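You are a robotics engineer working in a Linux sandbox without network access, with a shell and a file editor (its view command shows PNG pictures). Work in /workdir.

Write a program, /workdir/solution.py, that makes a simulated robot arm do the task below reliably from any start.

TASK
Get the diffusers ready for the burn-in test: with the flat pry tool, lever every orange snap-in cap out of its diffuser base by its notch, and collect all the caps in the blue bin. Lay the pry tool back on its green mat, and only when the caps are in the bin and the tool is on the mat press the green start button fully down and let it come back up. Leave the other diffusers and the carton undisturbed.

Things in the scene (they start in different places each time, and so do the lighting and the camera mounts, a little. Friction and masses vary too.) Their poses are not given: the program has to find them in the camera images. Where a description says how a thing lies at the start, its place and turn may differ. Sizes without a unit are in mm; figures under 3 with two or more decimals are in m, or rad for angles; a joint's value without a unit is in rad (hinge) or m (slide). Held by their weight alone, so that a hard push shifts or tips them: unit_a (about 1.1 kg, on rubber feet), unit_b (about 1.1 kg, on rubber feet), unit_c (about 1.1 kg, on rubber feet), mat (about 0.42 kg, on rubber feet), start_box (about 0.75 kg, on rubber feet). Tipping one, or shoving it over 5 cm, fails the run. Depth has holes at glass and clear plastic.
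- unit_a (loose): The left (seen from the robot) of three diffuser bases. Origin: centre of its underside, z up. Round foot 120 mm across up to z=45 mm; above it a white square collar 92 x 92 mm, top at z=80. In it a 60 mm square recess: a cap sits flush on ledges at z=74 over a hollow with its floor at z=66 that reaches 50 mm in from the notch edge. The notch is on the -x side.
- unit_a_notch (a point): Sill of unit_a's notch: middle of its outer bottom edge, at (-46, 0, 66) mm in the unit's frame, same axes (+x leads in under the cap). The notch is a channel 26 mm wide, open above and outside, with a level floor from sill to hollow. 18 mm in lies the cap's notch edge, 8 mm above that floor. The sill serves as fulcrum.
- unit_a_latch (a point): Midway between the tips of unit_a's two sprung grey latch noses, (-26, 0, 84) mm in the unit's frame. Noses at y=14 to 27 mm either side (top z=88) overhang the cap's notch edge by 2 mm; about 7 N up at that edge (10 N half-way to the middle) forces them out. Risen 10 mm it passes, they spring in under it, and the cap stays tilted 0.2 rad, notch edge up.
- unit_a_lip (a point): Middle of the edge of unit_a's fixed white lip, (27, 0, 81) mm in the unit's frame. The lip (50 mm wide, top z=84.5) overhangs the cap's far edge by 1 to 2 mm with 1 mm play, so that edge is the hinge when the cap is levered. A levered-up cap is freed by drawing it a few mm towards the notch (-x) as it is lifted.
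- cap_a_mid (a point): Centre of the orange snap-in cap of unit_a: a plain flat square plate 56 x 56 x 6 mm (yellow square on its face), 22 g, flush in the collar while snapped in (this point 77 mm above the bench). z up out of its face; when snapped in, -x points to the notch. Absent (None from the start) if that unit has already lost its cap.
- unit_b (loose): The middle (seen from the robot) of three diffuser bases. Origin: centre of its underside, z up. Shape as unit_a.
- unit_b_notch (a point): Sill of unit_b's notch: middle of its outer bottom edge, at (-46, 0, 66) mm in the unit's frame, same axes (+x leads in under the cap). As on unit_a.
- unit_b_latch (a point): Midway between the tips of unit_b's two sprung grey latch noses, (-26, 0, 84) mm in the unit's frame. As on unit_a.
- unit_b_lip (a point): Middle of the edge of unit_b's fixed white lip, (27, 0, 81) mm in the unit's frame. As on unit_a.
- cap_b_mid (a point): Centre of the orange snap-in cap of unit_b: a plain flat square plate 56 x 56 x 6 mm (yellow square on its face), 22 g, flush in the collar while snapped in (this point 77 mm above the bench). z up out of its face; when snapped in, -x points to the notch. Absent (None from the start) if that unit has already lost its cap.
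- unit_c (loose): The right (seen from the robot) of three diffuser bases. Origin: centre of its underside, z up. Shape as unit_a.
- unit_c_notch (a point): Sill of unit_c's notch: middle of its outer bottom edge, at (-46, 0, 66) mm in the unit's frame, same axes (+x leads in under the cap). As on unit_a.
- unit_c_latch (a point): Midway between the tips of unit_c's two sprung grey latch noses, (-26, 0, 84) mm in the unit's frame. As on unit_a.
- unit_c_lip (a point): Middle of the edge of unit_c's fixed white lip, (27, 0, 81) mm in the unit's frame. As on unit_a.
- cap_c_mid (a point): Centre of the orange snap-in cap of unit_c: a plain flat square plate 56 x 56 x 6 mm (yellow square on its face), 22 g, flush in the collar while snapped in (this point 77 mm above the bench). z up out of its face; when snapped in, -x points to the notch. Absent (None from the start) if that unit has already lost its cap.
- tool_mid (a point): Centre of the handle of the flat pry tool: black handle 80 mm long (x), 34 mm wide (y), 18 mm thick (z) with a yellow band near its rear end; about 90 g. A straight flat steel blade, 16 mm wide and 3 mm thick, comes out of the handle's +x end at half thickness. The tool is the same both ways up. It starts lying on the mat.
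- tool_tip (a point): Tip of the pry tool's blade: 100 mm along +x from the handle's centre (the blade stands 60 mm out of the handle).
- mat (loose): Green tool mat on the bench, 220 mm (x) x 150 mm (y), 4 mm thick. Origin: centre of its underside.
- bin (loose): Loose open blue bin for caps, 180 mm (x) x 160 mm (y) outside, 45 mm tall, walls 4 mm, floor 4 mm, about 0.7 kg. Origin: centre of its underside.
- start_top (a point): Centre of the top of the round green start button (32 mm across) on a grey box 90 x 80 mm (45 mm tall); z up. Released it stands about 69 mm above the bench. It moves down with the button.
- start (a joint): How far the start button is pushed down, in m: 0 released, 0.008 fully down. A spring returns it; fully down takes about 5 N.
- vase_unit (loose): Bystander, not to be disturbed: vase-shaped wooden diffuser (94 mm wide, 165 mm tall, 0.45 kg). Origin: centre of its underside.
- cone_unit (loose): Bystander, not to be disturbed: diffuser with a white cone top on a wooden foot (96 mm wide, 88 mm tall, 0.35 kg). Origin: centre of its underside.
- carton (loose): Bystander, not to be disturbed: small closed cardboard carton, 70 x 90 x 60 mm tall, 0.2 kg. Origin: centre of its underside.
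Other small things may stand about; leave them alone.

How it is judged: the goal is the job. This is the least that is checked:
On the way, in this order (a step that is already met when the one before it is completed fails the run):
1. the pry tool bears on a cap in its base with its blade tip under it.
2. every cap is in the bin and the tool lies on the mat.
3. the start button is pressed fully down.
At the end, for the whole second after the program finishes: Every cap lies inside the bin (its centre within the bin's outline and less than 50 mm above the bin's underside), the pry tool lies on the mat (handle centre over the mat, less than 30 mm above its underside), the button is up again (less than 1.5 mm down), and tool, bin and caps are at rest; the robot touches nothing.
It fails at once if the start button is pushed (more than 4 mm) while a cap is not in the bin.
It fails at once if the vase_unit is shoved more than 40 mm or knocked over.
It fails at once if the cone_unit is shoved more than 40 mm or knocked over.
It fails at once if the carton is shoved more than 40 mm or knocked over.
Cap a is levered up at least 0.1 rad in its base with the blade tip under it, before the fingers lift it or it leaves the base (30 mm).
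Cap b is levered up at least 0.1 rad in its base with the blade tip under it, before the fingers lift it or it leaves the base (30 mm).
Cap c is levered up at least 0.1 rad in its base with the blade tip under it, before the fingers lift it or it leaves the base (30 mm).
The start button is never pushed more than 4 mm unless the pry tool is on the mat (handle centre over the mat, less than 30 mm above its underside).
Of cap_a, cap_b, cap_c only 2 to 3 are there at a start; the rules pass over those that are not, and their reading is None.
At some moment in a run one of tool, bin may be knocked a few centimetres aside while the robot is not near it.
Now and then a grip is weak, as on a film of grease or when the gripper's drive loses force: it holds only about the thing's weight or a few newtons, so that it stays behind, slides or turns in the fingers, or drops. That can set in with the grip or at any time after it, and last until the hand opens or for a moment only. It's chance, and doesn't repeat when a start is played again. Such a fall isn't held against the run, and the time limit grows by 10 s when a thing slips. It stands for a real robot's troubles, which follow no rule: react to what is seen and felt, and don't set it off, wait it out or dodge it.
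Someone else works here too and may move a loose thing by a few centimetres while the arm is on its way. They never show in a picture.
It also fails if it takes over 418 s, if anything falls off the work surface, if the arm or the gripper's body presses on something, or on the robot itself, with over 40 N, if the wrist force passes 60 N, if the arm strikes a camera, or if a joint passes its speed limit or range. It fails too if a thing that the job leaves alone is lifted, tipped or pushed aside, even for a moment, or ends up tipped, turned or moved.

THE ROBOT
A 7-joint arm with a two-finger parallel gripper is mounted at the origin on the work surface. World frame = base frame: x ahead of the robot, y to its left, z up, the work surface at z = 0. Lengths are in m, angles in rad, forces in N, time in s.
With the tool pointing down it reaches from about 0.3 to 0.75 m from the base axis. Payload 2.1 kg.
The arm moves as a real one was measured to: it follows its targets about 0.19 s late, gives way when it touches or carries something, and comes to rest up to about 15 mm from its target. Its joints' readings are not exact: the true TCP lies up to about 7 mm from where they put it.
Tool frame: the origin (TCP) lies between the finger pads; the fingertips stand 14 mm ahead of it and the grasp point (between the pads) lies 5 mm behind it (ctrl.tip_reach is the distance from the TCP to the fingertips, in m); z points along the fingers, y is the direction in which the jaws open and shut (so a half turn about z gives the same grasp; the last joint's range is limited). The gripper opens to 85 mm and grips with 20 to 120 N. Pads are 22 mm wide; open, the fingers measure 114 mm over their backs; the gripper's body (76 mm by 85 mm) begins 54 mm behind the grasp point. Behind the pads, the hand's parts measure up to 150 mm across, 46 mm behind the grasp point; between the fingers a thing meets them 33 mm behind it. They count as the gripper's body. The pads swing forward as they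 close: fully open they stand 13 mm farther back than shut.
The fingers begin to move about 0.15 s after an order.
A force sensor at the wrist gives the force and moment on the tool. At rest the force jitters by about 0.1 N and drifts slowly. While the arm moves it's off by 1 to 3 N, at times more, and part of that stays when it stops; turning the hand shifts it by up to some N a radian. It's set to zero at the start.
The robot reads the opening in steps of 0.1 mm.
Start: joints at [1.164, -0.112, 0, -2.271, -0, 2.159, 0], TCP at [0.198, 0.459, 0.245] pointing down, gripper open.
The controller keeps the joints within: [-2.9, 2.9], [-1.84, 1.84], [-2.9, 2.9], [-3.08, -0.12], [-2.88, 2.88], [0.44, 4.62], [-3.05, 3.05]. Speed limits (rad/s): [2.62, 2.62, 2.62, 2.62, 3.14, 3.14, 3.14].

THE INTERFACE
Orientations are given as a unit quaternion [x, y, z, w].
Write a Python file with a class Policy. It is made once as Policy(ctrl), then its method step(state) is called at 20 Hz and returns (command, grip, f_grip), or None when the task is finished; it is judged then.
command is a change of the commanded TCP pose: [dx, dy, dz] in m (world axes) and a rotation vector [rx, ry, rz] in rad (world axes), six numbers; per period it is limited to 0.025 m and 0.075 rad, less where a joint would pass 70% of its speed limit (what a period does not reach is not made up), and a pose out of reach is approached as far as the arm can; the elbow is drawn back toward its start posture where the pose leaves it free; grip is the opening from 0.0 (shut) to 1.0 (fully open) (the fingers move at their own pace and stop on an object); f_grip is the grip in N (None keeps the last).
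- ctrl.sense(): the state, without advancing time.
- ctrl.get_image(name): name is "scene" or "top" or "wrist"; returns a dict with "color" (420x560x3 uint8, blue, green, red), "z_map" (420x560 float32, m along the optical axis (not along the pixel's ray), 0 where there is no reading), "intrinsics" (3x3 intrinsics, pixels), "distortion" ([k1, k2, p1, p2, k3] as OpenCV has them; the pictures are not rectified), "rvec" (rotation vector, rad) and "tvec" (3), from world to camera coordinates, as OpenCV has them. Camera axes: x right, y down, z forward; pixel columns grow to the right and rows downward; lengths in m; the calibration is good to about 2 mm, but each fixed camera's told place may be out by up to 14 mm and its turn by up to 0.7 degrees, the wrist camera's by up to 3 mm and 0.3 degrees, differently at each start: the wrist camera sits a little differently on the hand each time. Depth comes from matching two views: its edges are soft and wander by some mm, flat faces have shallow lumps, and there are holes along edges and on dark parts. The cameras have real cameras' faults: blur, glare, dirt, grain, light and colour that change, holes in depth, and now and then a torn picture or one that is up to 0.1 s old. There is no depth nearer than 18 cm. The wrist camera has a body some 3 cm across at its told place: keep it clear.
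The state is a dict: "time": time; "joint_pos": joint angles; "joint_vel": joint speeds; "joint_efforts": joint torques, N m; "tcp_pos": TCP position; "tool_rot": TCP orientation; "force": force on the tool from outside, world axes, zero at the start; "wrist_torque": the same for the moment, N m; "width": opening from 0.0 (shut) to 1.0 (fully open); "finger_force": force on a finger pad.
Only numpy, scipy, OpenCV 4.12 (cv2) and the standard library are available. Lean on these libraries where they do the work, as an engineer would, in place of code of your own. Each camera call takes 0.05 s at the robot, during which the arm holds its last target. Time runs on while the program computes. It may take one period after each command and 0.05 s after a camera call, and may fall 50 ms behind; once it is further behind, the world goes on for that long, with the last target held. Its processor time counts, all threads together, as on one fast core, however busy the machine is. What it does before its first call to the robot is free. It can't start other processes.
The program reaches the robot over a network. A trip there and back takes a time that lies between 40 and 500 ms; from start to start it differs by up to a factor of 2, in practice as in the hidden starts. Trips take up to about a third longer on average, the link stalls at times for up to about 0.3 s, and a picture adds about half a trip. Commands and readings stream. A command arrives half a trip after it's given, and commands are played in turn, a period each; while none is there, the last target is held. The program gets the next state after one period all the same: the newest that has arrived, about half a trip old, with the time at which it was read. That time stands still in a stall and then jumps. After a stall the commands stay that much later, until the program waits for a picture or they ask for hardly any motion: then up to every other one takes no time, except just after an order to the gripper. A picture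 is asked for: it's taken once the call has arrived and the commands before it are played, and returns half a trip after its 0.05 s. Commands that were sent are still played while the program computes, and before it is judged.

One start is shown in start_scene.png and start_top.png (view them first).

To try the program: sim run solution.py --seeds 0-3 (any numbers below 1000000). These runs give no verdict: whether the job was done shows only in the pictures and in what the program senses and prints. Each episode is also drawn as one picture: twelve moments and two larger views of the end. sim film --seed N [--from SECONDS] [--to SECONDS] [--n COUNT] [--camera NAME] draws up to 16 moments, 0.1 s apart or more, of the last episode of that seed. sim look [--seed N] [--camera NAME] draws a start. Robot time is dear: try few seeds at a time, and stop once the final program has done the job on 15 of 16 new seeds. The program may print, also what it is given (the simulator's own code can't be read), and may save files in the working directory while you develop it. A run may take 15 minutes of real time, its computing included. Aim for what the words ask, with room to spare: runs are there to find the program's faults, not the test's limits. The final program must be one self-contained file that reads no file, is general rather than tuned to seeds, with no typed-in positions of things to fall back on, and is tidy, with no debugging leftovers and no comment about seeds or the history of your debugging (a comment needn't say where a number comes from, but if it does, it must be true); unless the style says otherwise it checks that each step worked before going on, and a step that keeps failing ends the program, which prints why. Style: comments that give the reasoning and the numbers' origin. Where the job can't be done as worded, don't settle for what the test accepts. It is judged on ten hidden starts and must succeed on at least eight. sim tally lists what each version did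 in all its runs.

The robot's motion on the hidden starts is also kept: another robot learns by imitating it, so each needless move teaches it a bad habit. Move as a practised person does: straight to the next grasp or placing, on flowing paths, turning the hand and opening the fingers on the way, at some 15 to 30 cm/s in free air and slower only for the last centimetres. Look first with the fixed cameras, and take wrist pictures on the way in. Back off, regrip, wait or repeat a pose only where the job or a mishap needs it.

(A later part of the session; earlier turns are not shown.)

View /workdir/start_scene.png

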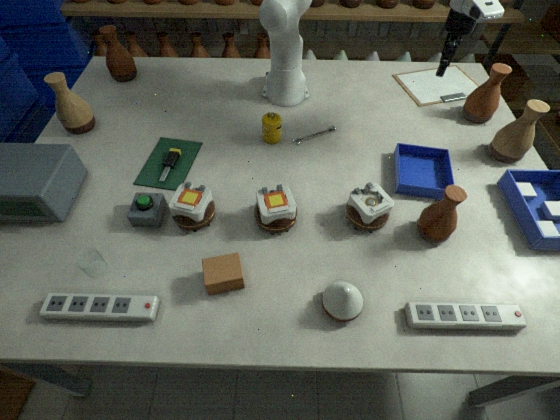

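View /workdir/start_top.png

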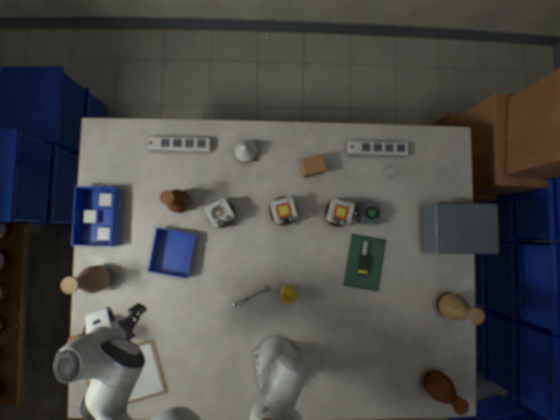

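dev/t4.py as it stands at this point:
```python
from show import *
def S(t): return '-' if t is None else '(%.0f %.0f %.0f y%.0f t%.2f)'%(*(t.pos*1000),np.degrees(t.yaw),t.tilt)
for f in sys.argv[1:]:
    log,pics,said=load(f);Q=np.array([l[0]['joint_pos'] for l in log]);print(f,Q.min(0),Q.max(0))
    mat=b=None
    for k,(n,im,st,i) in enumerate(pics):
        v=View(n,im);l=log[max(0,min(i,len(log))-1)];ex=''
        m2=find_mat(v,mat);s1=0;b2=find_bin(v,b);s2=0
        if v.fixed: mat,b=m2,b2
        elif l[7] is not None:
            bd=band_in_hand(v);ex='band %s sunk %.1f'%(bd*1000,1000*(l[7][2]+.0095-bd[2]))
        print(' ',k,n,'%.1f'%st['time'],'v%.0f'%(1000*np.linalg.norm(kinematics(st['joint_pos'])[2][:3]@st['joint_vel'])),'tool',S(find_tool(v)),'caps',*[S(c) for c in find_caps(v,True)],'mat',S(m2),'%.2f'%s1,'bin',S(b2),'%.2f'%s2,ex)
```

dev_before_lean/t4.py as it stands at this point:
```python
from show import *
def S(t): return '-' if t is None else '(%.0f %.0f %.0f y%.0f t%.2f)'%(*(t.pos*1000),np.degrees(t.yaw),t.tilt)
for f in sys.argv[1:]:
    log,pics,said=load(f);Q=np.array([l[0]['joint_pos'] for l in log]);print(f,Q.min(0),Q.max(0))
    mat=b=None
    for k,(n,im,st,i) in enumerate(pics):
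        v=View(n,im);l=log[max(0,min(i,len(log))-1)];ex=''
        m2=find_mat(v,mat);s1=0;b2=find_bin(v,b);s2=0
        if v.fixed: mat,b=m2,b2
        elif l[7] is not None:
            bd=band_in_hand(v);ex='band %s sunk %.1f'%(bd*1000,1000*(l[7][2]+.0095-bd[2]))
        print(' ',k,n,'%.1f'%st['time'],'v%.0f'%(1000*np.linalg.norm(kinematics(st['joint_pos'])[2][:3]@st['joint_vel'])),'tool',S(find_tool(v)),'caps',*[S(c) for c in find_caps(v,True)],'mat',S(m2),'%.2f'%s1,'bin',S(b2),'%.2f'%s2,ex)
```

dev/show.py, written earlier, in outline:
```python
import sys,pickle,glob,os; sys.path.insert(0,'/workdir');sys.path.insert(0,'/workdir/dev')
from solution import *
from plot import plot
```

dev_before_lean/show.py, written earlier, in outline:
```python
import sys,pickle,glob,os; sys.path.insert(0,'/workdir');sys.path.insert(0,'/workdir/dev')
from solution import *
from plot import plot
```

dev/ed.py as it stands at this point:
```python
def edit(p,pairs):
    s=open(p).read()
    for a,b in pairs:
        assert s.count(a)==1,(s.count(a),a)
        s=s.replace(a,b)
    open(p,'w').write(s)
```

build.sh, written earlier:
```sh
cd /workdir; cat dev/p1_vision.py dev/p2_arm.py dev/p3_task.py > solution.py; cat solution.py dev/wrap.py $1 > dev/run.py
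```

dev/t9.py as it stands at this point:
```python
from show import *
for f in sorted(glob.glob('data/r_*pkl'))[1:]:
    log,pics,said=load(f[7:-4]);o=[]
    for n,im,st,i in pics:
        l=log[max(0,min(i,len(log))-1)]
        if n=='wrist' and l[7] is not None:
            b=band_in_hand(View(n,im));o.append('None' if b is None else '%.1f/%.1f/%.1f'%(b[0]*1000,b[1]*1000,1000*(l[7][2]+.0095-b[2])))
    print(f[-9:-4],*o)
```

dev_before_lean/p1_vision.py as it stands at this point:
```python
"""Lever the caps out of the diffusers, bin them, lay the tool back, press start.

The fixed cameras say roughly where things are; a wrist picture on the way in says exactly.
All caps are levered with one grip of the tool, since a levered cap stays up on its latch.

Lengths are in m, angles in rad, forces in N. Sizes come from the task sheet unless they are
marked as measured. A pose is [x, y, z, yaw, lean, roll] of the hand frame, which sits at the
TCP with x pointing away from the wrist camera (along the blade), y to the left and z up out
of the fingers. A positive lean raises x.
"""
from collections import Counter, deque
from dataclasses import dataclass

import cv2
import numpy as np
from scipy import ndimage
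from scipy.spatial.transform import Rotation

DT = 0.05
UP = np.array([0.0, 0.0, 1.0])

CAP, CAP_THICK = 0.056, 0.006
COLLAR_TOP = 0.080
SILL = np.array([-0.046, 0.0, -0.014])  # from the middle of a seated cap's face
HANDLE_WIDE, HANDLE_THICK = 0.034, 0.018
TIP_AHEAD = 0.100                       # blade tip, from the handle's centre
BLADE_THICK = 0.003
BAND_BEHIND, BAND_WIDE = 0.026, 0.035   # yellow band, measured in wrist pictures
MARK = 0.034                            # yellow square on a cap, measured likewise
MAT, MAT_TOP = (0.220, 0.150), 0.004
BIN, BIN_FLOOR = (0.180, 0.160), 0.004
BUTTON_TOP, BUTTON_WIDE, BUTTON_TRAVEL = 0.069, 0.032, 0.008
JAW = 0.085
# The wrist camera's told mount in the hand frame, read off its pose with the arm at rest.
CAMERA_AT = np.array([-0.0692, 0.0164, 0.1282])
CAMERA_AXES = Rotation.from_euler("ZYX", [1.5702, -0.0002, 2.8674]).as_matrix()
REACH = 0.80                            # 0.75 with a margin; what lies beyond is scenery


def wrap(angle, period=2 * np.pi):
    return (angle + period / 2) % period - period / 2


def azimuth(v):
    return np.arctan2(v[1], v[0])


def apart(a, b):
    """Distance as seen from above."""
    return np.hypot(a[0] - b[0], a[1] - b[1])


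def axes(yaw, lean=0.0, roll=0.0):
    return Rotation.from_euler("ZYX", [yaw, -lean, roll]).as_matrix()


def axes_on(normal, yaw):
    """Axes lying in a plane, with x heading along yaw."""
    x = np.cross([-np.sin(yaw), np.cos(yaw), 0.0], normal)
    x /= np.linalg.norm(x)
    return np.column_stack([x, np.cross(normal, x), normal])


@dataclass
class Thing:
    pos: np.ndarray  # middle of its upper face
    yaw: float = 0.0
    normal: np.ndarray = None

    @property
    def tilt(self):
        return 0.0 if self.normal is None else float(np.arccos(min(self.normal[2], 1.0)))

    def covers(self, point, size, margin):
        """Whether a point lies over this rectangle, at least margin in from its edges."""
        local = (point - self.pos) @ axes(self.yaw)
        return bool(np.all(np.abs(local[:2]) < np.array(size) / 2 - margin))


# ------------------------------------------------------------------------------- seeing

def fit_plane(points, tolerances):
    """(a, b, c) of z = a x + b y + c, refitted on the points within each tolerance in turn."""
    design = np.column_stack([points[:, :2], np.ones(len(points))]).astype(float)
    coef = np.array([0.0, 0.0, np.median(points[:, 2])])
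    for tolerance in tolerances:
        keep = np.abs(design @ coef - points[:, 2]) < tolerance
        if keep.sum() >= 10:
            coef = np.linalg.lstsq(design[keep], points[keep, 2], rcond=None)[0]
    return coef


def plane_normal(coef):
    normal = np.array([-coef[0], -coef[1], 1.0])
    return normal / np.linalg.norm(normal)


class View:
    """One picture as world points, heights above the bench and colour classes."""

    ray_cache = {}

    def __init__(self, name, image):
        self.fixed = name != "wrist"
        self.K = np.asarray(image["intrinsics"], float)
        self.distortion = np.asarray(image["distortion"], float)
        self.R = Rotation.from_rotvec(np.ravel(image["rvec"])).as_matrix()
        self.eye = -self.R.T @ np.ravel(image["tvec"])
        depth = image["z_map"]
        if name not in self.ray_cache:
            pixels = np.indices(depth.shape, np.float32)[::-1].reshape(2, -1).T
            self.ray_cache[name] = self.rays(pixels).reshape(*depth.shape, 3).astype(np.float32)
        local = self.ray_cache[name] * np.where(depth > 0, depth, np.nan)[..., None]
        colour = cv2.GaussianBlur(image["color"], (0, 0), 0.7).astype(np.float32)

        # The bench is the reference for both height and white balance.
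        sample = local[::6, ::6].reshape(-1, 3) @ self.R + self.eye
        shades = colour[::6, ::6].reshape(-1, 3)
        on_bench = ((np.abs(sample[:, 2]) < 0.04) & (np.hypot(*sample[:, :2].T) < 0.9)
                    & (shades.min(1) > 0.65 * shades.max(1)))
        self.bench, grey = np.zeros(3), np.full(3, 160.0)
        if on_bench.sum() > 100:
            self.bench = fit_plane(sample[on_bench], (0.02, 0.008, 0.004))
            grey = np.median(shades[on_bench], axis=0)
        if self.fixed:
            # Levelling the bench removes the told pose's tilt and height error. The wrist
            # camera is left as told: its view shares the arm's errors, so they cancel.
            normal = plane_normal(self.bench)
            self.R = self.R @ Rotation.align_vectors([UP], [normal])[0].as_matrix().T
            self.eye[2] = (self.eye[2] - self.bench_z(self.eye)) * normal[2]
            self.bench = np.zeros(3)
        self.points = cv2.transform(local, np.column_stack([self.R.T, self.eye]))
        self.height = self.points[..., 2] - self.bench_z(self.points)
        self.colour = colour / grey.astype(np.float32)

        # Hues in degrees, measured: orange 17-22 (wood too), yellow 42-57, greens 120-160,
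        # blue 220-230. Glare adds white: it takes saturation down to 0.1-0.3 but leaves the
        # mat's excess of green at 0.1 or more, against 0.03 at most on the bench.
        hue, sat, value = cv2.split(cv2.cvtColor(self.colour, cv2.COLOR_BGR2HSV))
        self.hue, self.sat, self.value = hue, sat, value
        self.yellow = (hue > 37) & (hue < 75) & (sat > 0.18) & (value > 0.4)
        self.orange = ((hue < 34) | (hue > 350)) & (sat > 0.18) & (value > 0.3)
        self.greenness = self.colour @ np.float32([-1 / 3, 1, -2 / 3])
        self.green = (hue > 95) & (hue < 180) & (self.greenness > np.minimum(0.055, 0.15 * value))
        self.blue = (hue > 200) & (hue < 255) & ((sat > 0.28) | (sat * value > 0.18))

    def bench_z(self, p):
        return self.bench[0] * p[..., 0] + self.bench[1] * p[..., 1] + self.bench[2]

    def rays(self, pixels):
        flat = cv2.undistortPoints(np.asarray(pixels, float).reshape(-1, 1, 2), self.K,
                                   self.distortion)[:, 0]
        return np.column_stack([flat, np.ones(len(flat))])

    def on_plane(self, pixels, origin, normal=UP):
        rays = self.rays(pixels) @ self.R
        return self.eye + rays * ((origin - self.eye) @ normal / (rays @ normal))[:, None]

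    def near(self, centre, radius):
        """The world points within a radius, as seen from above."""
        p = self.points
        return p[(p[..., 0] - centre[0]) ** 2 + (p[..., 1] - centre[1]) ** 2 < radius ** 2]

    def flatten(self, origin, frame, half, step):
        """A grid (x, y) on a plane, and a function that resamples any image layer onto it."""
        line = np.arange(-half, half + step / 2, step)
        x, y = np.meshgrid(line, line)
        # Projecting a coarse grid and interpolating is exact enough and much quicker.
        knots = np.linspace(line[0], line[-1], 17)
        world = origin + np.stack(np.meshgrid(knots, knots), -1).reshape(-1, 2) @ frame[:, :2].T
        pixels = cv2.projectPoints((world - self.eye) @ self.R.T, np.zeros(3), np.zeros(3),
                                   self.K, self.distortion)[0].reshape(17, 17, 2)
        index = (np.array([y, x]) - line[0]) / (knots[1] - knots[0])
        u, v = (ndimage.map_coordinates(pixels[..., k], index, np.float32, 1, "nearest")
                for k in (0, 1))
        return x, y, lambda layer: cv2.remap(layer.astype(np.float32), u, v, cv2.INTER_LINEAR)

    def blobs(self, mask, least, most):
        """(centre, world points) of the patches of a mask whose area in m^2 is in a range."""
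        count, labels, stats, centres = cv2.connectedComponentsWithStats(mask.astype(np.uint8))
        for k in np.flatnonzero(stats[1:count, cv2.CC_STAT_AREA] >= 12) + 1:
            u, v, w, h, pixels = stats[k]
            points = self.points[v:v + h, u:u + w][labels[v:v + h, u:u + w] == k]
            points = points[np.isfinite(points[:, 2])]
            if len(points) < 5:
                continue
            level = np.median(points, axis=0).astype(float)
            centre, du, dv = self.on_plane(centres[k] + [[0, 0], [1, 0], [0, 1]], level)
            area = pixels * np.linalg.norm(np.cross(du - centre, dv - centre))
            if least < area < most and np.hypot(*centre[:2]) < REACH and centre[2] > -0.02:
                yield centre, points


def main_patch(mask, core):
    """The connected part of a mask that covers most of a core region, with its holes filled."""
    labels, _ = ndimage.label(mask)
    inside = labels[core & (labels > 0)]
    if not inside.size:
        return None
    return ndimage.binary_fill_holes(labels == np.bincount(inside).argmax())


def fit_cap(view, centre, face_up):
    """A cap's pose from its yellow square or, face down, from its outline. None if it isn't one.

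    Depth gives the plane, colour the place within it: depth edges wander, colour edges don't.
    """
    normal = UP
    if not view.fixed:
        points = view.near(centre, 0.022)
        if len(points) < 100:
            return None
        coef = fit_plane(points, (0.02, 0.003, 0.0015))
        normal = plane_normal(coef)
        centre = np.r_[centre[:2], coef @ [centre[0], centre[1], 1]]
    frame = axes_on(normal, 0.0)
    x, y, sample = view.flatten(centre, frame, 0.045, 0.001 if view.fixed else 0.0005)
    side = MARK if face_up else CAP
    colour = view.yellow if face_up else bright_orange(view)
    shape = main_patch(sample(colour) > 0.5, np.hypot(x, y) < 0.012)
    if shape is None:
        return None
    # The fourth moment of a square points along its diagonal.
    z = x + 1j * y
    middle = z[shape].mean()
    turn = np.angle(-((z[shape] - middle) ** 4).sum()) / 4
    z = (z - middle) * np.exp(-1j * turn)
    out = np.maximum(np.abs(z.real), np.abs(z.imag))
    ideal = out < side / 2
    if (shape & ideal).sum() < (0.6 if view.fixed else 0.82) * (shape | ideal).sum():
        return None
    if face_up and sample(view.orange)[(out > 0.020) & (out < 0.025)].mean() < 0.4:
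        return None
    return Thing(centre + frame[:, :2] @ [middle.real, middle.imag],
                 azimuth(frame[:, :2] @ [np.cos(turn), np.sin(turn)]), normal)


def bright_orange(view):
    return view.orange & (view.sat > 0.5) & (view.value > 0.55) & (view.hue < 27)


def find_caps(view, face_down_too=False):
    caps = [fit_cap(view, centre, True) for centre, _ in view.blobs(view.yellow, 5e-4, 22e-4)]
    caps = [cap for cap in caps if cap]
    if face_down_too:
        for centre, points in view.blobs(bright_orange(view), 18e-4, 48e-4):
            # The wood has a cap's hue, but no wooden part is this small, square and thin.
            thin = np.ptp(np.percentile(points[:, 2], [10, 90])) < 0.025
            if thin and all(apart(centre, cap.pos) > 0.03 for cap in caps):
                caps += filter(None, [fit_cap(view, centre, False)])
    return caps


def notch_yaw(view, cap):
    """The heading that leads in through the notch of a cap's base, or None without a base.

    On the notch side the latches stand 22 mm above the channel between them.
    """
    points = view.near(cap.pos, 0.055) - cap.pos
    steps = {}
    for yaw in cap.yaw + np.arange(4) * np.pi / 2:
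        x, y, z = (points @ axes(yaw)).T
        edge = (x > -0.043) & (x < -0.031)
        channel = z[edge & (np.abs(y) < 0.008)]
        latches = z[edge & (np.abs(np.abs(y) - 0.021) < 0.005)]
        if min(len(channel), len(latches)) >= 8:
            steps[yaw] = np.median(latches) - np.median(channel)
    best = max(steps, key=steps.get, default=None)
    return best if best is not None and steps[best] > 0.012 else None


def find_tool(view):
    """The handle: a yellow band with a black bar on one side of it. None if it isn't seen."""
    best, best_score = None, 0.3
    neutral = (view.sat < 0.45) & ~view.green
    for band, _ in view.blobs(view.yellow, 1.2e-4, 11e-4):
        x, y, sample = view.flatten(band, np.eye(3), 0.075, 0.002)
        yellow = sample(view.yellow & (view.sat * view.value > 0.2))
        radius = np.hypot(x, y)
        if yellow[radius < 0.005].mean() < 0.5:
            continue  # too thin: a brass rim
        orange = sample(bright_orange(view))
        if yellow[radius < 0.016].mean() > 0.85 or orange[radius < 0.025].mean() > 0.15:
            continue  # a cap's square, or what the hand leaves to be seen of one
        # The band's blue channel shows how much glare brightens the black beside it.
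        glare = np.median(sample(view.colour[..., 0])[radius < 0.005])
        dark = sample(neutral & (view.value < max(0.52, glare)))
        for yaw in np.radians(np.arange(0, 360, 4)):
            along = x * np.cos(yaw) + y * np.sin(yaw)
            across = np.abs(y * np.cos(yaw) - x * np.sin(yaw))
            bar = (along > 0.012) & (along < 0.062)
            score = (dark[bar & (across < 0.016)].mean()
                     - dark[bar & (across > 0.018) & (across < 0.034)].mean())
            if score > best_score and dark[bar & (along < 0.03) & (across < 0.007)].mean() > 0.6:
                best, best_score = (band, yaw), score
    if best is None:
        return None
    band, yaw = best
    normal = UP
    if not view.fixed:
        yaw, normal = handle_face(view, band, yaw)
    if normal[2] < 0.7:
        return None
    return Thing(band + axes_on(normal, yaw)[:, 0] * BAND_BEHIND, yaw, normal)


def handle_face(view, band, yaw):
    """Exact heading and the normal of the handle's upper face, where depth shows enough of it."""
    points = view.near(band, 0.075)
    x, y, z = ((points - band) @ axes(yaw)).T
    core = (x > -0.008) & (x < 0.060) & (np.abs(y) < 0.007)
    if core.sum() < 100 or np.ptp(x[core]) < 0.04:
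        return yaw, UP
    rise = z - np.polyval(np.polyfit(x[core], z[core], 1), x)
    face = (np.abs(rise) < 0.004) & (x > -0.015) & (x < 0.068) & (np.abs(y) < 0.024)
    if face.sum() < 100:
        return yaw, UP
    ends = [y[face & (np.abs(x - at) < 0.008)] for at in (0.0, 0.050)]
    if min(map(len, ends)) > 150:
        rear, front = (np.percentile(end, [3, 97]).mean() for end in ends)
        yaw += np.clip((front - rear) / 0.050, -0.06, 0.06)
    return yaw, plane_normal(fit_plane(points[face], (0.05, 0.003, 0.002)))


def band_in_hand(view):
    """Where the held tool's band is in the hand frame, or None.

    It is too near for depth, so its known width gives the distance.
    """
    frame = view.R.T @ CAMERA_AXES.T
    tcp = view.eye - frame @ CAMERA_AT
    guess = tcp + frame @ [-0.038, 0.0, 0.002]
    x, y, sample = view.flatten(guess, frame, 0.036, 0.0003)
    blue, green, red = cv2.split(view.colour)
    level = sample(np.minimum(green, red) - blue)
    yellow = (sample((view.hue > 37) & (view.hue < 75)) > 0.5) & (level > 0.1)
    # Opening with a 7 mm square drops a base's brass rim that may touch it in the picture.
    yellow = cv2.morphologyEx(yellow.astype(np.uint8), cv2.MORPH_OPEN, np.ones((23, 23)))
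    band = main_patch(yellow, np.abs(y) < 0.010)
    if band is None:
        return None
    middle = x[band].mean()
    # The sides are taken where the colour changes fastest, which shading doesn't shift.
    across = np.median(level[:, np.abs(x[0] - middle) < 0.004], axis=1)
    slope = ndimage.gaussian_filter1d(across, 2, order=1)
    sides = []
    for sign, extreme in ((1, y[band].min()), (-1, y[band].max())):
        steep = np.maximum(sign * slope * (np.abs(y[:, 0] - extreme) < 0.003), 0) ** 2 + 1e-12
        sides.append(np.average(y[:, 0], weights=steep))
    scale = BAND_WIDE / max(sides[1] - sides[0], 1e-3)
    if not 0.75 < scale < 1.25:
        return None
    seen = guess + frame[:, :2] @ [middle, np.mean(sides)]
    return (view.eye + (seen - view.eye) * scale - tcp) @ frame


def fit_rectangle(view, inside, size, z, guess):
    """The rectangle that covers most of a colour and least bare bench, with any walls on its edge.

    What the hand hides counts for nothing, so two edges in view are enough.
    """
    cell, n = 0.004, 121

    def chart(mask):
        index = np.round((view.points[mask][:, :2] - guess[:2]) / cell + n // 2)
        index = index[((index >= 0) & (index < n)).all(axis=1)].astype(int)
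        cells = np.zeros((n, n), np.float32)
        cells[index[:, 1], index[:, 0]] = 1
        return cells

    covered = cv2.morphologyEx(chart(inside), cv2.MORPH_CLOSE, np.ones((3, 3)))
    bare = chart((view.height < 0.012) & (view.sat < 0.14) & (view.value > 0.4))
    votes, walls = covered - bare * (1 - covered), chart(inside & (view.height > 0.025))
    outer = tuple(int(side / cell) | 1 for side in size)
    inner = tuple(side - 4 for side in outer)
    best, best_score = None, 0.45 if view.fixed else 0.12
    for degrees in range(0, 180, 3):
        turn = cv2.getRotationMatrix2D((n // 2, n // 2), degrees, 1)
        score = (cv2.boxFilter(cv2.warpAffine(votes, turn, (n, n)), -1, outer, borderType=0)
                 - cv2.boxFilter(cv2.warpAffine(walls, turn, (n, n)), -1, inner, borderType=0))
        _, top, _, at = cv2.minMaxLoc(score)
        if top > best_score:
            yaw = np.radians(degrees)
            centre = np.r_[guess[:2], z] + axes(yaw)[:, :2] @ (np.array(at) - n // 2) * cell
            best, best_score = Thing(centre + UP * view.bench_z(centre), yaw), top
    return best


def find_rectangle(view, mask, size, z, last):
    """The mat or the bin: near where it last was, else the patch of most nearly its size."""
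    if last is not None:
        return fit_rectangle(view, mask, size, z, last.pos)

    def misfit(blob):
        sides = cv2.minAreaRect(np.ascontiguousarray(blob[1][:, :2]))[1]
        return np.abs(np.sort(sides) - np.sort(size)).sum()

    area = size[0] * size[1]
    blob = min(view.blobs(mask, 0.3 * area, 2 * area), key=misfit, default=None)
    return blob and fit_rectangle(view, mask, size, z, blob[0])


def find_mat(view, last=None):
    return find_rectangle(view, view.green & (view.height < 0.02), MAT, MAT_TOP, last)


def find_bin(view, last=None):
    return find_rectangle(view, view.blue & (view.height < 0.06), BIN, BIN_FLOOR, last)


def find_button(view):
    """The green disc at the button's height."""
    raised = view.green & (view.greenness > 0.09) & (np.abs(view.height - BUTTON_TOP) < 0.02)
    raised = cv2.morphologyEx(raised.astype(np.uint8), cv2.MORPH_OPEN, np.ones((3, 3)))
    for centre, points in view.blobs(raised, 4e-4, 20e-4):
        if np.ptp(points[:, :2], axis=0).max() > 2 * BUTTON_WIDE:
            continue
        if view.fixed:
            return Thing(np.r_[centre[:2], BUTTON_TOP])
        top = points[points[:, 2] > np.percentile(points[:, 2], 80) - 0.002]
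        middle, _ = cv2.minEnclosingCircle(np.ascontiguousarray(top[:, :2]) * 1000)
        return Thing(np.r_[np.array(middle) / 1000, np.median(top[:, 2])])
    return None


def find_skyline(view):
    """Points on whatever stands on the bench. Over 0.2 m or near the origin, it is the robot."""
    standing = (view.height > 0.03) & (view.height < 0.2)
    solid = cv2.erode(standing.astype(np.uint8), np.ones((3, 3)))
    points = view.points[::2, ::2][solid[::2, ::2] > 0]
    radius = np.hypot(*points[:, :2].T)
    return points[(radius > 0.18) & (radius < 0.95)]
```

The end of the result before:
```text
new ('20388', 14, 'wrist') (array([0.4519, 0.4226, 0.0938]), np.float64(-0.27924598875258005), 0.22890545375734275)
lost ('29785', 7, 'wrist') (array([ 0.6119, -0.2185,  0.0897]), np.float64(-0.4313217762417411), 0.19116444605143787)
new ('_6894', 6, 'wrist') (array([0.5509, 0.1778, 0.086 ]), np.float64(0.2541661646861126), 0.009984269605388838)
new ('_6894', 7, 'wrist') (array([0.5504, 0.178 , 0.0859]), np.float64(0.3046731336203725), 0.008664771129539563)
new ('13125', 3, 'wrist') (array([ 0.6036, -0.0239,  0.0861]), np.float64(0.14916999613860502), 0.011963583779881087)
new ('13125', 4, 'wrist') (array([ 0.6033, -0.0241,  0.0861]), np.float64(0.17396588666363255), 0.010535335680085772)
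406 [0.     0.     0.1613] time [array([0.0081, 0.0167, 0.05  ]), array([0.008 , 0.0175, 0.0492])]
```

```bash
cd /workdir && cat dev/drops.py && sh dev/build.sh dev/drops.py && sim run dev/run.py --seeds 21-24
```

```text

_Q=Policy
class Policy(_Q):
    """Opens the fingers for a moment at random times, as a drop."""
    def __init__(s,c):
        _Q.__init__(s,c); s.rng=np.random.default_rng(_os.getpid()); s.left={'tool':1,'cap':3}; s.n=0; s.at=None; s.open=0
    def inject(s,out):
        kind='tool' if s.tip is not None else 'cap' if s.carried else None
        if s.open: s.open-=1; return out[0],s.w,out[2]
        if kind is None: s.at=None; return out
        if s.at is None: s.n=0; s.at=s.rng.integers(10,300) if kind=='tool' else s.rng.integers(14,55)
        s.n+=1
        if s.n==s.at and s.left[kind]:
            s.left[kind]-=1; s.open=4; s.w=(s.held+.008)/.085; s.say('INJECT drop %s at %s'%(kind,np.round(s.arm.wanted,3)))
        return out
seed 21: ran (103.95 s, 0.45 s of it while the program computed)
  peaks (forces smoothed over 0.04 s; joint_speed as a share of its limit): {'wrist_N': 16.72, 'joint_speed': 0.34}; upsets: ['tool knocked at 40.5 s']
  printed:
      1.1 s: 2 caps to do
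      5.9 s: the tool is in hand
     13.8 s: INJECT drop tool at [ 0.466 -0.174  0.061 -0.272 -0.006  0.   ]
     15.6 s: a cap is levered up
     17.9 s: the tool has shifted or is held weakly, and is gripped afresh
     22.0 s: the tool is on the mat
     25.8 s: the tool is in hand
     34.3 s: a cap is levered up
     37.9 s: the tool is on the mat
     44.5 s: INJECT drop cap at [ 0.39  -0.248  0.134 -0.034  0.     0.   ]
     45.7 s: bin_cap: it slipped out of the fingers
     48.4 s: cap 1 is in the bin
     50.4 s: the cap is still snapped in
     55.8 s: the grip has gone weak, so the tool is set back
     60.9 s: the tool is in hand
     71.4 s: a cap is levered up
     76.0 s: the tool is on the mat
     82.0 s: INJECT drop cap at [ 0.498 -0.194  0.13  -0.263  0.     0.   ]
     82.5 s: bin_cap: it slipped out of the fingers
     90.0 s: INJECT drop cap at [ 0.371 -0.314  0.139 -0.074  0.     0.   ]
     91.2 s: bin_cap: it slipped out of the fingers
     93.8 s: cap 2 is in the bin
    102.4 s: done: the button took 16 N at 7 mm and is up again
    /workdir/data/r_224893_19261.pkl
seed 22: ran (98.87 s, 0.53 s of it while the program computed)
  peaks (forces smoothed over 0.04 s; joint_speed as a share of its limit): {'wrist_N': 20.04, 'joint_speed': 0.42}
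  printed:
      0.8 s: 3 caps to do
      7.2 s: the tool is in hand
     15.1 s: a cap is levered up
     19.9 s: INJECT drop tool at [ 0.524 -0.01   0.082  0.244 -0.337  0.   ]
     20.9 s: lever: it slipped out of the fingers
     26.7 s: the tool is in hand
     30.6 s: the tool is on the mat
     34.1 s: the tool is in hand
     36.5 s: the cap is seen to be up
     44.1 s: a cap is levered up
     48.8 s: the tool is on the mat
     55.0 s: INJECT drop cap at [0.414 0.238 0.134 0.725 0.    0.   ]
     56.2 s: bin_cap: it slipped out of the fingers
     66.4 s: INJECT drop cap at [0.431 0.259 0.134 0.884 0.    0.   ]
     67.6 s: bin_cap: it slipped out of the fingers
     69.7 s: cap 1 is in the bin
     73.9 s: INJECT drop cap at [0.378 0.249 0.123 0.976 0.    0.   ]
     75.1 s: bin_cap: it slipped out of the fingers
     83.7 s: cap 2 is in the bin
     91.7 s: cap 3 is in the bin
     97.3 s: done: the button took 13 N at 7 mm and is up again
    /workdir/data/r_224892_19259.pkl
seed 23: ran (100.08 s, 0.83 s of it while the program computed)
  peaks (forces smoothed over 0.04 s; joint_speed as a share of its limit): {'wrist_N': 12.78, 'joint_speed': 0.41}; upsets: ['bin was moved 27 mm at 7.2 s', 'bin knocked at 32.9 s']
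  printed:
      0.4 s: 3 caps to do
      4.7 s: the tool is in hand
     13.3 s: INJECT drop tool at [ 0.548 -0.197  0.056 -0.351  0.165  0.   ]
     14.2 s: a cap is levered up
     14.4 s: lever: it slipped out of the fingers
     20.5 s: the tool is in hand
     24.7 s: the tool is on the mat
     28.2 s: the tool is in hand
     37.1 s: a cap is levered up
     45.0 s: a cap is levered up
     48.5 s: the tool is on the mat
     54.4 s: INJECT drop cap at [ 0.407 -0.211  0.134  0.087  0.     0.   ]
     55.6 s: bin_cap: it slipped out of the fingers
     62.6 s: INJECT drop cap at [ 0.36  -0.339  0.131 -1.407  0.     0.   ]
     63.4 s: bin_cap: it slipped out of the fingers
     65.5 s: cap 1 is in the bin
     71.3 s: INJECT drop cap at [ 0.455 -0.294  0.138 -0.977  0.     0.   ]
     72.1 s: bin_cap: it slipped out of the fingers
     82.8 s: cap 2 is in the bin
     92.5 s: cap 3 is in the bin
     98.6 s: done: the button took 12 N at 10 mm and is up again
    /workdir/data/r_224897_19260.pkl
seed 24: ran (37.66 s, 0.57 s of it while the program computed)
  peaks (forces smoothed over 0.04 s; joint_speed as a share of its limit): {'wrist_N': 7.85, 'joint_speed': 0.42}; upsets: ['bin was moved 35 mm at 15.0 s']
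  printed:
      0.8 s: 2 caps to do
      5.8 s: the tool is in hand
      6.6 s: INJECT drop tool at [ 0.409  0.244  0.118 -0.41  -0.15   0.   ]
      7.4 s: lever: it slipped out of the fingers
     13.0 s: the tool is in hand
     18.0 s: lever: the wrist camera doesn't show the cap and its notch
     22.4 s: lever: the wrist camera doesn't show the cap and its notch
     26.7 s: lever: the wrist camera doesn't show the cap and its notch
     31.1 s: lever: the wrist camera doesn't show the cap and its notch
     35.4 s: lever: the wrist camera doesn't show the cap and its notch
     36.1 s: giving up: lever was tried 6 times without getting further
    /workdir/data/r_224823_19262.pkl
seed 21 drawn, picture: /workdir/pics/film_37_21.png
seed 22 drawn, picture: /workdir/pics/film_37_22.png
seed 23 drawn, picture: /workdir/pics/film_37_23.png
seed 24 drawn, picture: /workdir/pics/film_37_24.png
4 run
```

```bash
cd /workdir && python3 dev/show.py 19262 0 23; python3 dev/t4.py 19262 | head -40
```

View /workdir/pics/a.png

```text
19262 [-0.4484 -0.1077 -0.2669 -2.4819 -0.0174  2.159  -0.1555] [ 1.164   0.4667  0.0457 -2.0753  0.3472  2.9536  1.2319]
  0 scene 0.3 v1 tool (349 419 19 y336 t0.00) caps (579 13 81 y-15 t0.00) (637 -193 82 y-25 t0.00) mat (358 423 4 y165 t0.00) 0.00 bin (454 -355 4 y12 t0.00) 0.00 
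  1 top 0.8 v1 tool (345 420 15 y332 t0.00) caps (633 -191 79 y-25 t0.00) (575 16 81 y-12 t0.00) mat (359 427 4 y165 t0.00) 0.00 bin (450 -355 4 y12 t0.00) 0.00 
  2 wrist 3.6 v1 tool (355 410 23 y337 t0.01) caps mat (365 417 6 y165 t0.00) 0.00 bin - 0.00 
  3 wrist 8.5 v28 tool - caps mat - 0.00 bin - 0.00 
  4 scene 8.9 v1 tool (411 213 8 y0 t0.00) caps (581 13 83 y-17 t0.00) (636 -194 80 y-25 t0.00) mat (362 422 4 y165 t0.00) 0.00 bin (454 -355 4 y12 t0.00) 0.00 
  5 wrist 10.9 v3 tool (421 206 18 y11 t0.01) caps mat (368 412 5 y165 t0.00) 0.00 bin - 0.00 
  6 wrist 15.8 v3 tool - caps mat - 0.00 bin (423 -382 5 y12 t0.00) 0.00 band [-40.6581  -3.6149  -3.7077] sunk 3.4
  7 wrist 16.2 v1 tool - caps mat - 0.00 bin (423 -382 5 y12 t0.00) 0.00 band [-40.6433  -3.633   -3.6119] sunk 3.3
  8 wrist 17.6 v4 tool - caps mat - 0.00 bin (427 -381 4 y12 t0.00) 0.00 band [-40.5692  -3.5344  -3.7211] sunk 3.4
  9 wrist 18.0 v1 tool - caps mat - 0.00 bin (427 -381 4 y12 t0.00) 0.00 band [-40.5591  -3.3486  -2.9225] sunk 2.6
  10 wrist 18.4 v0 tool - caps mat - 0.00 bin (427 -381 4 y12 t0.00) 0.00 band [-40.5763  -3.6895  -4.265 ] sunk 4.0
  11 scene 18.7 v0 tool (490 -263 135 y260 t0.00) caps (579 13 81 y-17 t0.00) (637 -194 81 y-25 t0.00) mat (363 426 4 y165 t0.00) 0.00 bin (424 -369 4 y12 t0.00) 0.00 
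  12 wrist 20.1 v3 tool - caps mat - 0.00 bin (423 -382 5 y12 t0.00) 0.00 band [-40.6418  -3.6524  -3.6979] sunk 3.4
  13 wrist 20.5 v1 tool - caps mat - 0.00 bin (423 -382 6 y12 t0.00) 0.00 band [-40.6432  -3.5656  -3.3619] sunk 3.0
  14 wrist 22.0 v6 tool - caps mat - 0.00 bin (427 -381 4 y12 t0.00) 0.00 band [-40.5662  -3.5207  -3.6767] sunk 3.4
  15 wrist 22.4 v1 tool - caps mat - 0.00 bin (427 -381 4 y12 t0.00) 0.00 band [-40.5747  -3.604   -3.9141] sunk 3.6
  16 wrist 22.8 v0 tool - caps mat - 0.00 bin (426 -377 4 y9 t0.00) 0.00 band [-40.5729  -3.593   -3.8291] sunk 3.5
  17 scene 23.2 v0 tool - caps (579 13 80 y-17 t0.00) (638 -193 82 y-25 t0.00) mat (363 426 4 y165 t0.00) 0.00 bin (424 -369 4 y12 t0.00) 0.00 
  18 wrist 24.6 v2 tool - caps mat - 0.00 bin (423 -382 6 y12 t0.00) 0.00 band [-40.6413  -3.6366  -3.5854] sunk 3.3
  19 wrist 24.9 v1 tool - caps mat - 0.00 bin (423 -382 6 y12 t0.00) 0.00 band [-40.6701  -3.6791  -3.7252] sunk 3.4
  20 wrist 26.3 v4 tool - caps mat - 0.00 bin (427 -381 4 y12 t0.00) 0.00 band [-40.5637  -3.3422  -2.9434] sunk 2.6
  21 wrist 26.7 v1 tool - caps mat - 0.00 bin (427 -381 4 y12 t0.00) 0.00 band [-40.5701  -3.5666  -3.7517] sunk 3.4
  22 wrist 27.1 v1 tool - caps mat - 0.00 bin (427 -381 4 y12 t0.00) 0.00 band [-40.5651  -3.4631  -3.3264] sunk 3.0
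  23 scene 27.4 v1 tool (489 -264 135 y260 t0.00) caps (579 13 81 y-17 t0.00) (637 -194 82 y-25 t0.00) mat (362 422 4 y165 t0.00) 0.00 bin (421 -370 4 y12 t0.00) 0.00 
  24 wrist 28.9 v1 tool - caps mat - 0.00 bin (423 -382 6 y12 t0.00) 0.00 band [-40.6361  -3.6396  -3.5866] sunk 3.3
  25 wrist 29.3 v0 tool - caps mat - 0.00 bin (423 -382 6 y12 t0.00) 0.00 band [-40.6643  -3.6441  -3.5682] sunk 3.3
  26 wrist 30.7 v4 tool - caps mat - 0.00 bin (427 -381 4 y12 t0.00) 0.00 band [-40.536   -3.2014  -2.3527] sunk 2.0
  27 wrist 31.1 v0 tool - caps mat - 0.00 bin (427 -381 4 y12 t0.00) 0.00 band [-40.5632  -3.3329  -2.8632] sunk 2.5
  28 wrist 31.4 v0 tool - caps mat - 0.00 bin (427 -381 4 y12 t0.00) 0.00 band [-40.5668  -3.336   -2.8942] sunk 2.6
  29 scene 31.9 v0 tool - caps (580 13 81 y-17 t0.00) (638 -193 81 y-25 t0.00) mat (362 422 4 y165 t0.00) 0.00 bin (422 -374 4 y15 t0.00) 0.00 
  30 wrist 33.2 v1 tool - caps mat - 0.00 bin (423 -382 6 y12 t0.00) 0.00 band [-40.6851  -3.7409  -4.0172] sunk 3.7
  31 wrist 33.6 v0 tool - caps mat - 0.00 bin (423 -382 6 y12 t0.00) 0.00 band [-40.6644  -3.7     -3.7858] sunk 3.5
  32 wrist 35.0 v5 tool - caps mat - 0.00 bin (427 -381 4 y12 t0.00) 0.00 band [-40.5777  -3.5996  -3.954 ] sunk 3.6
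  33 wrist 35.4 v0 tool - caps mat - 0.00 bin (427 -381 4 y12 t0.00) 0.00 band [-40.5512  -3.4475  -3.2518] sunk 2.9
  34 wrist 35.7 v0 tool - caps mat - 0.00 bin (423 -382 4 y12 t0.00) 0.00 band [-40.5527  -3.449   -3.2708] sunk 3.0
  35 scene 36.1 v1 tool (498 -262 142 y260 t0.00) caps (578 13 79 y-17 t0.00) (636 -194 79 y-25 t0.00) mat (362 422 4 y165 t0.00) 0.00 bin (425 -373 4 y12 t0.00) 0.00
```

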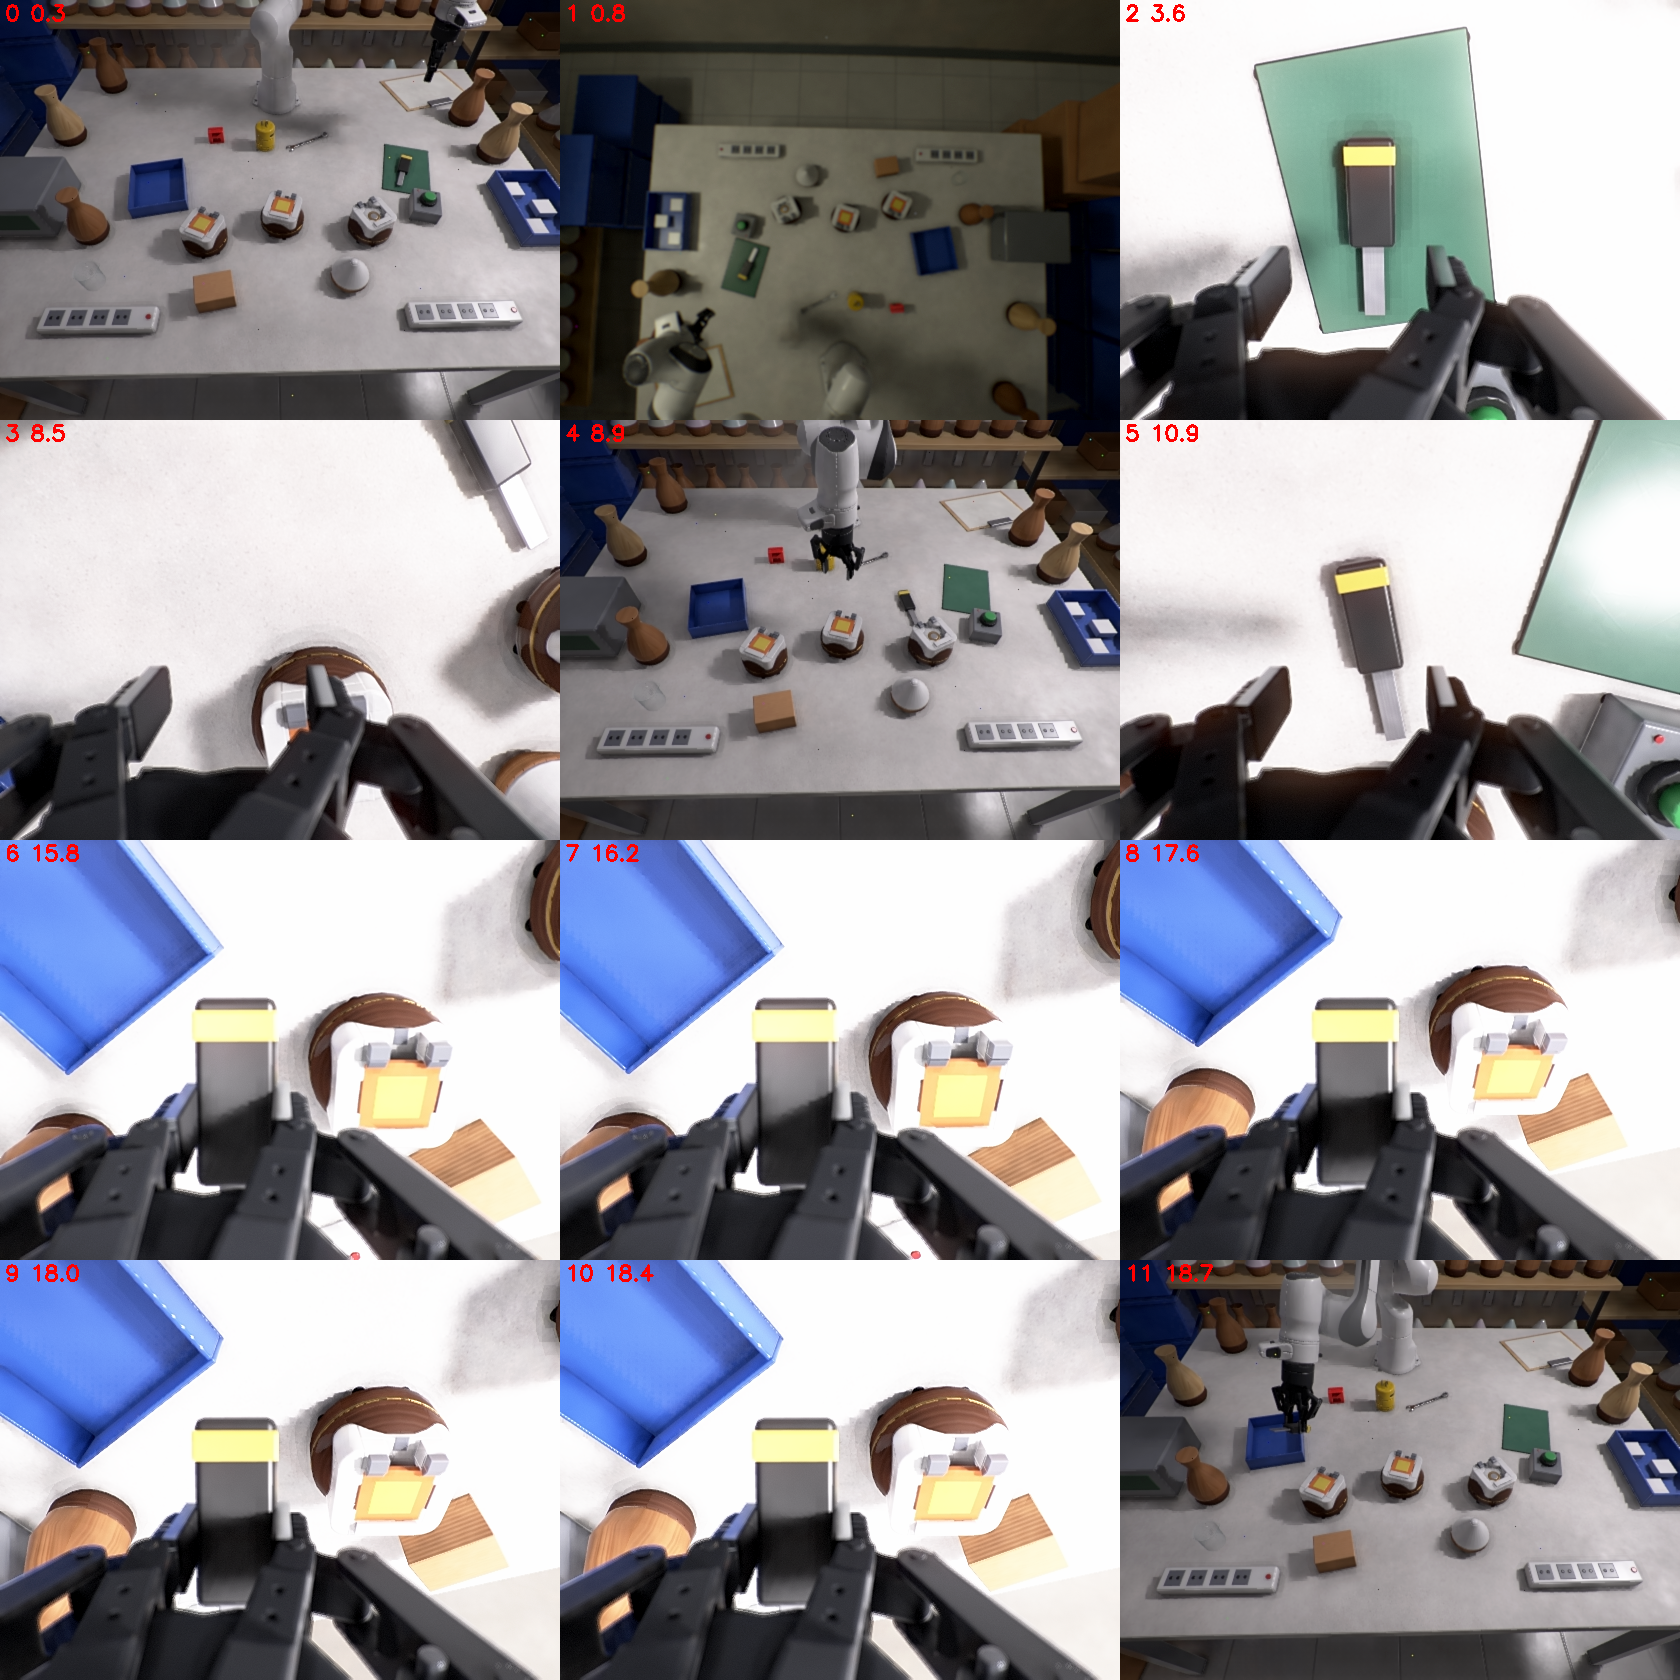

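```bash
cd /workdir && cat > dev/t18.py <<'E'
from show import *
from multiprocessing import Pool
from collections import Counter
LEV=(55,100,270,330,400)
def det(n,im,held,ref=None):
    v=View(n,im);o={}
    o['cap']=[c for c in find_caps(v,True) if v.fixed or True]
    o['tool']=[] if held else [find_tool(v)]
    g=lambda k:(ref[k][0] if ref and ref[k] and not v.fixed else None)
    o['mat']=[find_mat(v,g('mat'))];o['bin']=[find_bin(v,g('bin'))];o['button']=[find_button(v)]
    if held and not v.fixed:
        b=band_in_hand(v);o['band']=[None if b is None else Thing(b)]
    return {k:[t for t in x if t] for k,x in o.items()}
def one(f):
    log,pics,said=load(f[7:-4]);out=[];seen=set()
    for k,(n,im,st,i) in enumerate(pics[:22]):
        l=log[max(0,min(i,len(log))-1)];held=l[7] is not None
        v=View(n,im);m=(np.abs(v.height)<.01)&(v.sat<.15)
        if m.sum()<1000: continue
        lev=np.median(im['color'][m])
        if lev>245: continue
        ref=det(n,im,held)
        for L in LEV:
            c=im['color']*(L/lev)
            if L<lev: c=c+np.random.randn(*c.shape)*1.5
            d=det(n,dict(im,color=np.clip(c,0,255).astype('u1')),held,ref)
            for w in ref:
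                for t in ref[w]:
                    mt=nearest(d[w],t.pos,.03)
                    out.append((w,'fixed' if v.fixed else 'wrist',L,'lost' if not mt else np.linalg.norm(mt.pos-t.pos),f[-9:-4],k))
                for t in d[w]:
                    if not nearest(ref[w],t.pos,.03): out.append((w,'fixed' if v.fixed else 'wrist',L,'new',f[-9:-4],k,np.round(t.pos,3)))
    return out
if __name__=='__main__':
    cv2.setNumThreads(1)
    with Pool() as P: R=sum(P.map(one,sorted(glob.glob('data/r_*pkl'))[1:],1),[])
    pickle.dump(R,open('data/expo.p','wb'))
    for w in ('cap','tool','band','mat','bin','button'):
        for cam in ('fixed','wrist'):
            s=''
            for L in LEV:
                r=[x[3] for x in R if x[:3]==(w,cam,L)];e=[x*1000 for x in r if not isinstance(x,str)]
                if e: s+=' | %d: n%3d lost%3d new%2d e95 %.1f'%(L,len(r),r.count('lost'),r.count('new'),np.percentile(e,95))
            print('%-6s'%w,cam,s)
E
python3 - <<'E'
import sys; sys.path.insert(0,'dev')
from ed import edit
p='dev/p1_vision.py'; s=open(p).read()
old=s[s.index('def fit_cap'):s.index('def notch_yaw')]
print(old)
E
nproc; OMP_NUM_THREADS=1 OPENBLAS_NUM_THREADS=1 timeout 3000 python3 dev/t18.py
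```

```text
def fit_cap(view, centre, face_up):
    """A cap's pose from its yellow square or, face down, from its outline. None if it isn't one.

    Depth gives the plane, colour the place within it: depth edges wander, colour edges don't.
    """
    normal = UP
    if not view.fixed:
        points = view.near(centre, 0.022)
        if len(points) < 100:
            return None
        coef = fit_plane(points, (0.02, 0.003, 0.0015))
        normal = plane_normal(coef)
        centre = np.r_[centre[:2], coef @ [centre[0], centre[1], 1]]
    frame = axes_on(normal, 0.0)
    x, y, sample = view.flatten(centre, frame, 0.045, 0.001 if view.fixed else 0.0005)
    side = MARK if face_up else CAP
    colour = view.yellow if face_up else bright_orange(view)
    if face_up and not view.fixed:
        # Under glare the square's hue stays near 57, clear of the orange's 20 to 45.
        colour = colour | (np.abs(view.hue - 60) < 11) & (view.sat > 0.04)
    shape = main_patch(sample(colour) > 0.5, np.hypot(x, y) < 0.012)
    if shape is None:
        return None
    # The fourth moment of a square points along its diagonal.
    z = x + 1j * y
    middle = z[shape].mean()
    turn = np.angle(-((z[shape] - middle) ** 4).sum()) / 4
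    z = (z - middle) * np.exp(-1j * turn)
    out = np.maximum(np.abs(z.real), np.abs(z.imag))
    ideal = out < side / 2
    if (shape & ideal).sum() < (0.6 if view.fixed else 0.82) * (shape | ideal).sum():
        return None
    if face_up and sample(view.orange)[(out > 0.020) & (out < 0.025)].mean() < (0.4 if view.fixed else 0.2):
        return None
    return Thing(centre + frame[:, :2] @ [middle.real, middle.imag],
                 azimuth(frame[:, :2] @ [np.cos(turn), np.sin(turn)]), normal)


def bright_orange(view):
    return view.orange & (view.sat > 0.5) & (view.value > 0.55) & (view.hue < 27)


def find_caps(view, face_down_too=False):
    caps = []
    for centre, _ in view.blobs(view.yellow, 5e-4 if view.fixed else 2e-4, 22e-4):
        cap = fit_cap(view, centre, True)
        if cap and apart(cap.pos, centre) > 0.003:  # glare had hidden part of the square
            cap = fit_cap(view, cap.pos, True)
        if cap and all(apart(cap.pos, other.pos) > 0.01 for other in caps):
            caps.append(cap)
    if face_down_too:
        for centre, points in view.blobs(bright_orange(view), 18e-4, 48e-4):
            # The wood has a cap's hue, but no wooden part is this small, square and thin.
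            thin = np.ptp(np.percentile(points[:, 2], [10, 90])) < 0.025
            if thin and all(apart(centre, cap.pos) > 0.03 for cap in caps):
                caps += filter(None, [fit_cap(view, centre, False)])
    return caps



4
cap    fixed  | 55: n203 lost  3 new 4 e95 1.0 | 100: n202 lost  2 new 3 e95 0.8 | 270: n200 lost 15 new 1 e95 2.1 | 330: n209 lost109 new10 e95 2.6 | 400: n212 lost184 new13 e95 3.0
cap    wrist  | 55: n241 lost  2 new 0 e95 0.2 | 100: n241 lost  1 new 0 e95 0.1 | 270: n241 lost 28 new 0 e95 0.6 | 330: n243 lost121 new 2 e95 0.9 | 400: n241 lost227 new 0 e95 0.7
tool   fixed  | 55: n 93 lost  1 new 1 e95 2.3 | 100: n 93 lost  0 new 1 e95 1.8 | 270: n 93 lost  1 new 1 e95 2.6 | 330: n 95 lost 13 new 3 e95 4.6 | 400: n 94 lost 17 new 2 e95 10.7
tool   wrist  | 55: n 61 lost  0 new 1 e95 0.1 | 100: n 61 lost  0 new 1 e95 0.1 | 270: n 60 lost  0 new 0 e95 0.2 | 330: n 60 lost  0 new 0 e95 1.0 | 400: n 62 lost  4 new 2 e95 1.5
band   fixed 
band   wrist  | 55: n133 lost 11 new 0 e95 0.5 | 100: n133 lost  1 new 0 e95 0.3 | 270: n133 lost  0 new 0 e95 1.6 | 330: n133 lost  0 new 0 e95 4.4 | 400: n133 lost  4 new 0 e95 5.8
mat    fixed  | 55: n 95 lost  0 new 0 e95 4.4 | 100: n 95 lost  0 new 0 e95 3.8 | 270: n 95 lost  2 new 0 e95 4.8 | 330: n 96 lost  4 new 1 e95 5.1 | 400: n 95 lost  7 new 0 e95 5.5
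mat    wrist  | 55: n119 lost  2 new 2 e95 4.0 | 100: n117 lost  0 new 0 e95 4.0 | 270: n119 lost  2 new 2 e95 4.0 | 330: n120 lost  3 new 3 e95 4.0 | 400: n120 lost  3 new 3 e95 4.0
bin    fixed  | 55: n 95 lost  0 new 0 e95 3.8 | 100: n 95 lost  0 new 0 e95 3.9 | 270: n 95 lost  5 new 0 e95 3.9 | 330: n 95 lost  5 new 0 e95 4.1 | 400: n 95 lost  9 new 0 e95 4.6
bin    wrist  | 55: n 88 lost  0 new 0 e95 4.0 | 100: n 88 lost  0 new 0 e95 4.0 | 270: n 88 lost  0 new 0 e95 5.1 | 330: n 88 lost  0 new 0 e95 5.7 | 400: n 88 lost  0 new 0 e95 5.7
button fixed  | 55: n 95 lost  0 new 0 e95 1.4 | 100: n 95 lost  1 new 0 e95 0.9 | 270: n 95 lost  3 new 0 e95 1.2 | 330: n 95 lost  4 new 0 e95 1.6 | 400: n 95 lost  9 new 0 e95 4.3
button wrist  | 55: n 53 lost  0 new 0 e95 0.0 | 100: n 53 lost  0 new 0 e95 0.0 | 270: n 53 lost  1 new 0 e95 0.1 | 330: n 53 lost  1 new 0 e95 0.3 | 400: n 53 lost  3 new 0 e95 0.5
```

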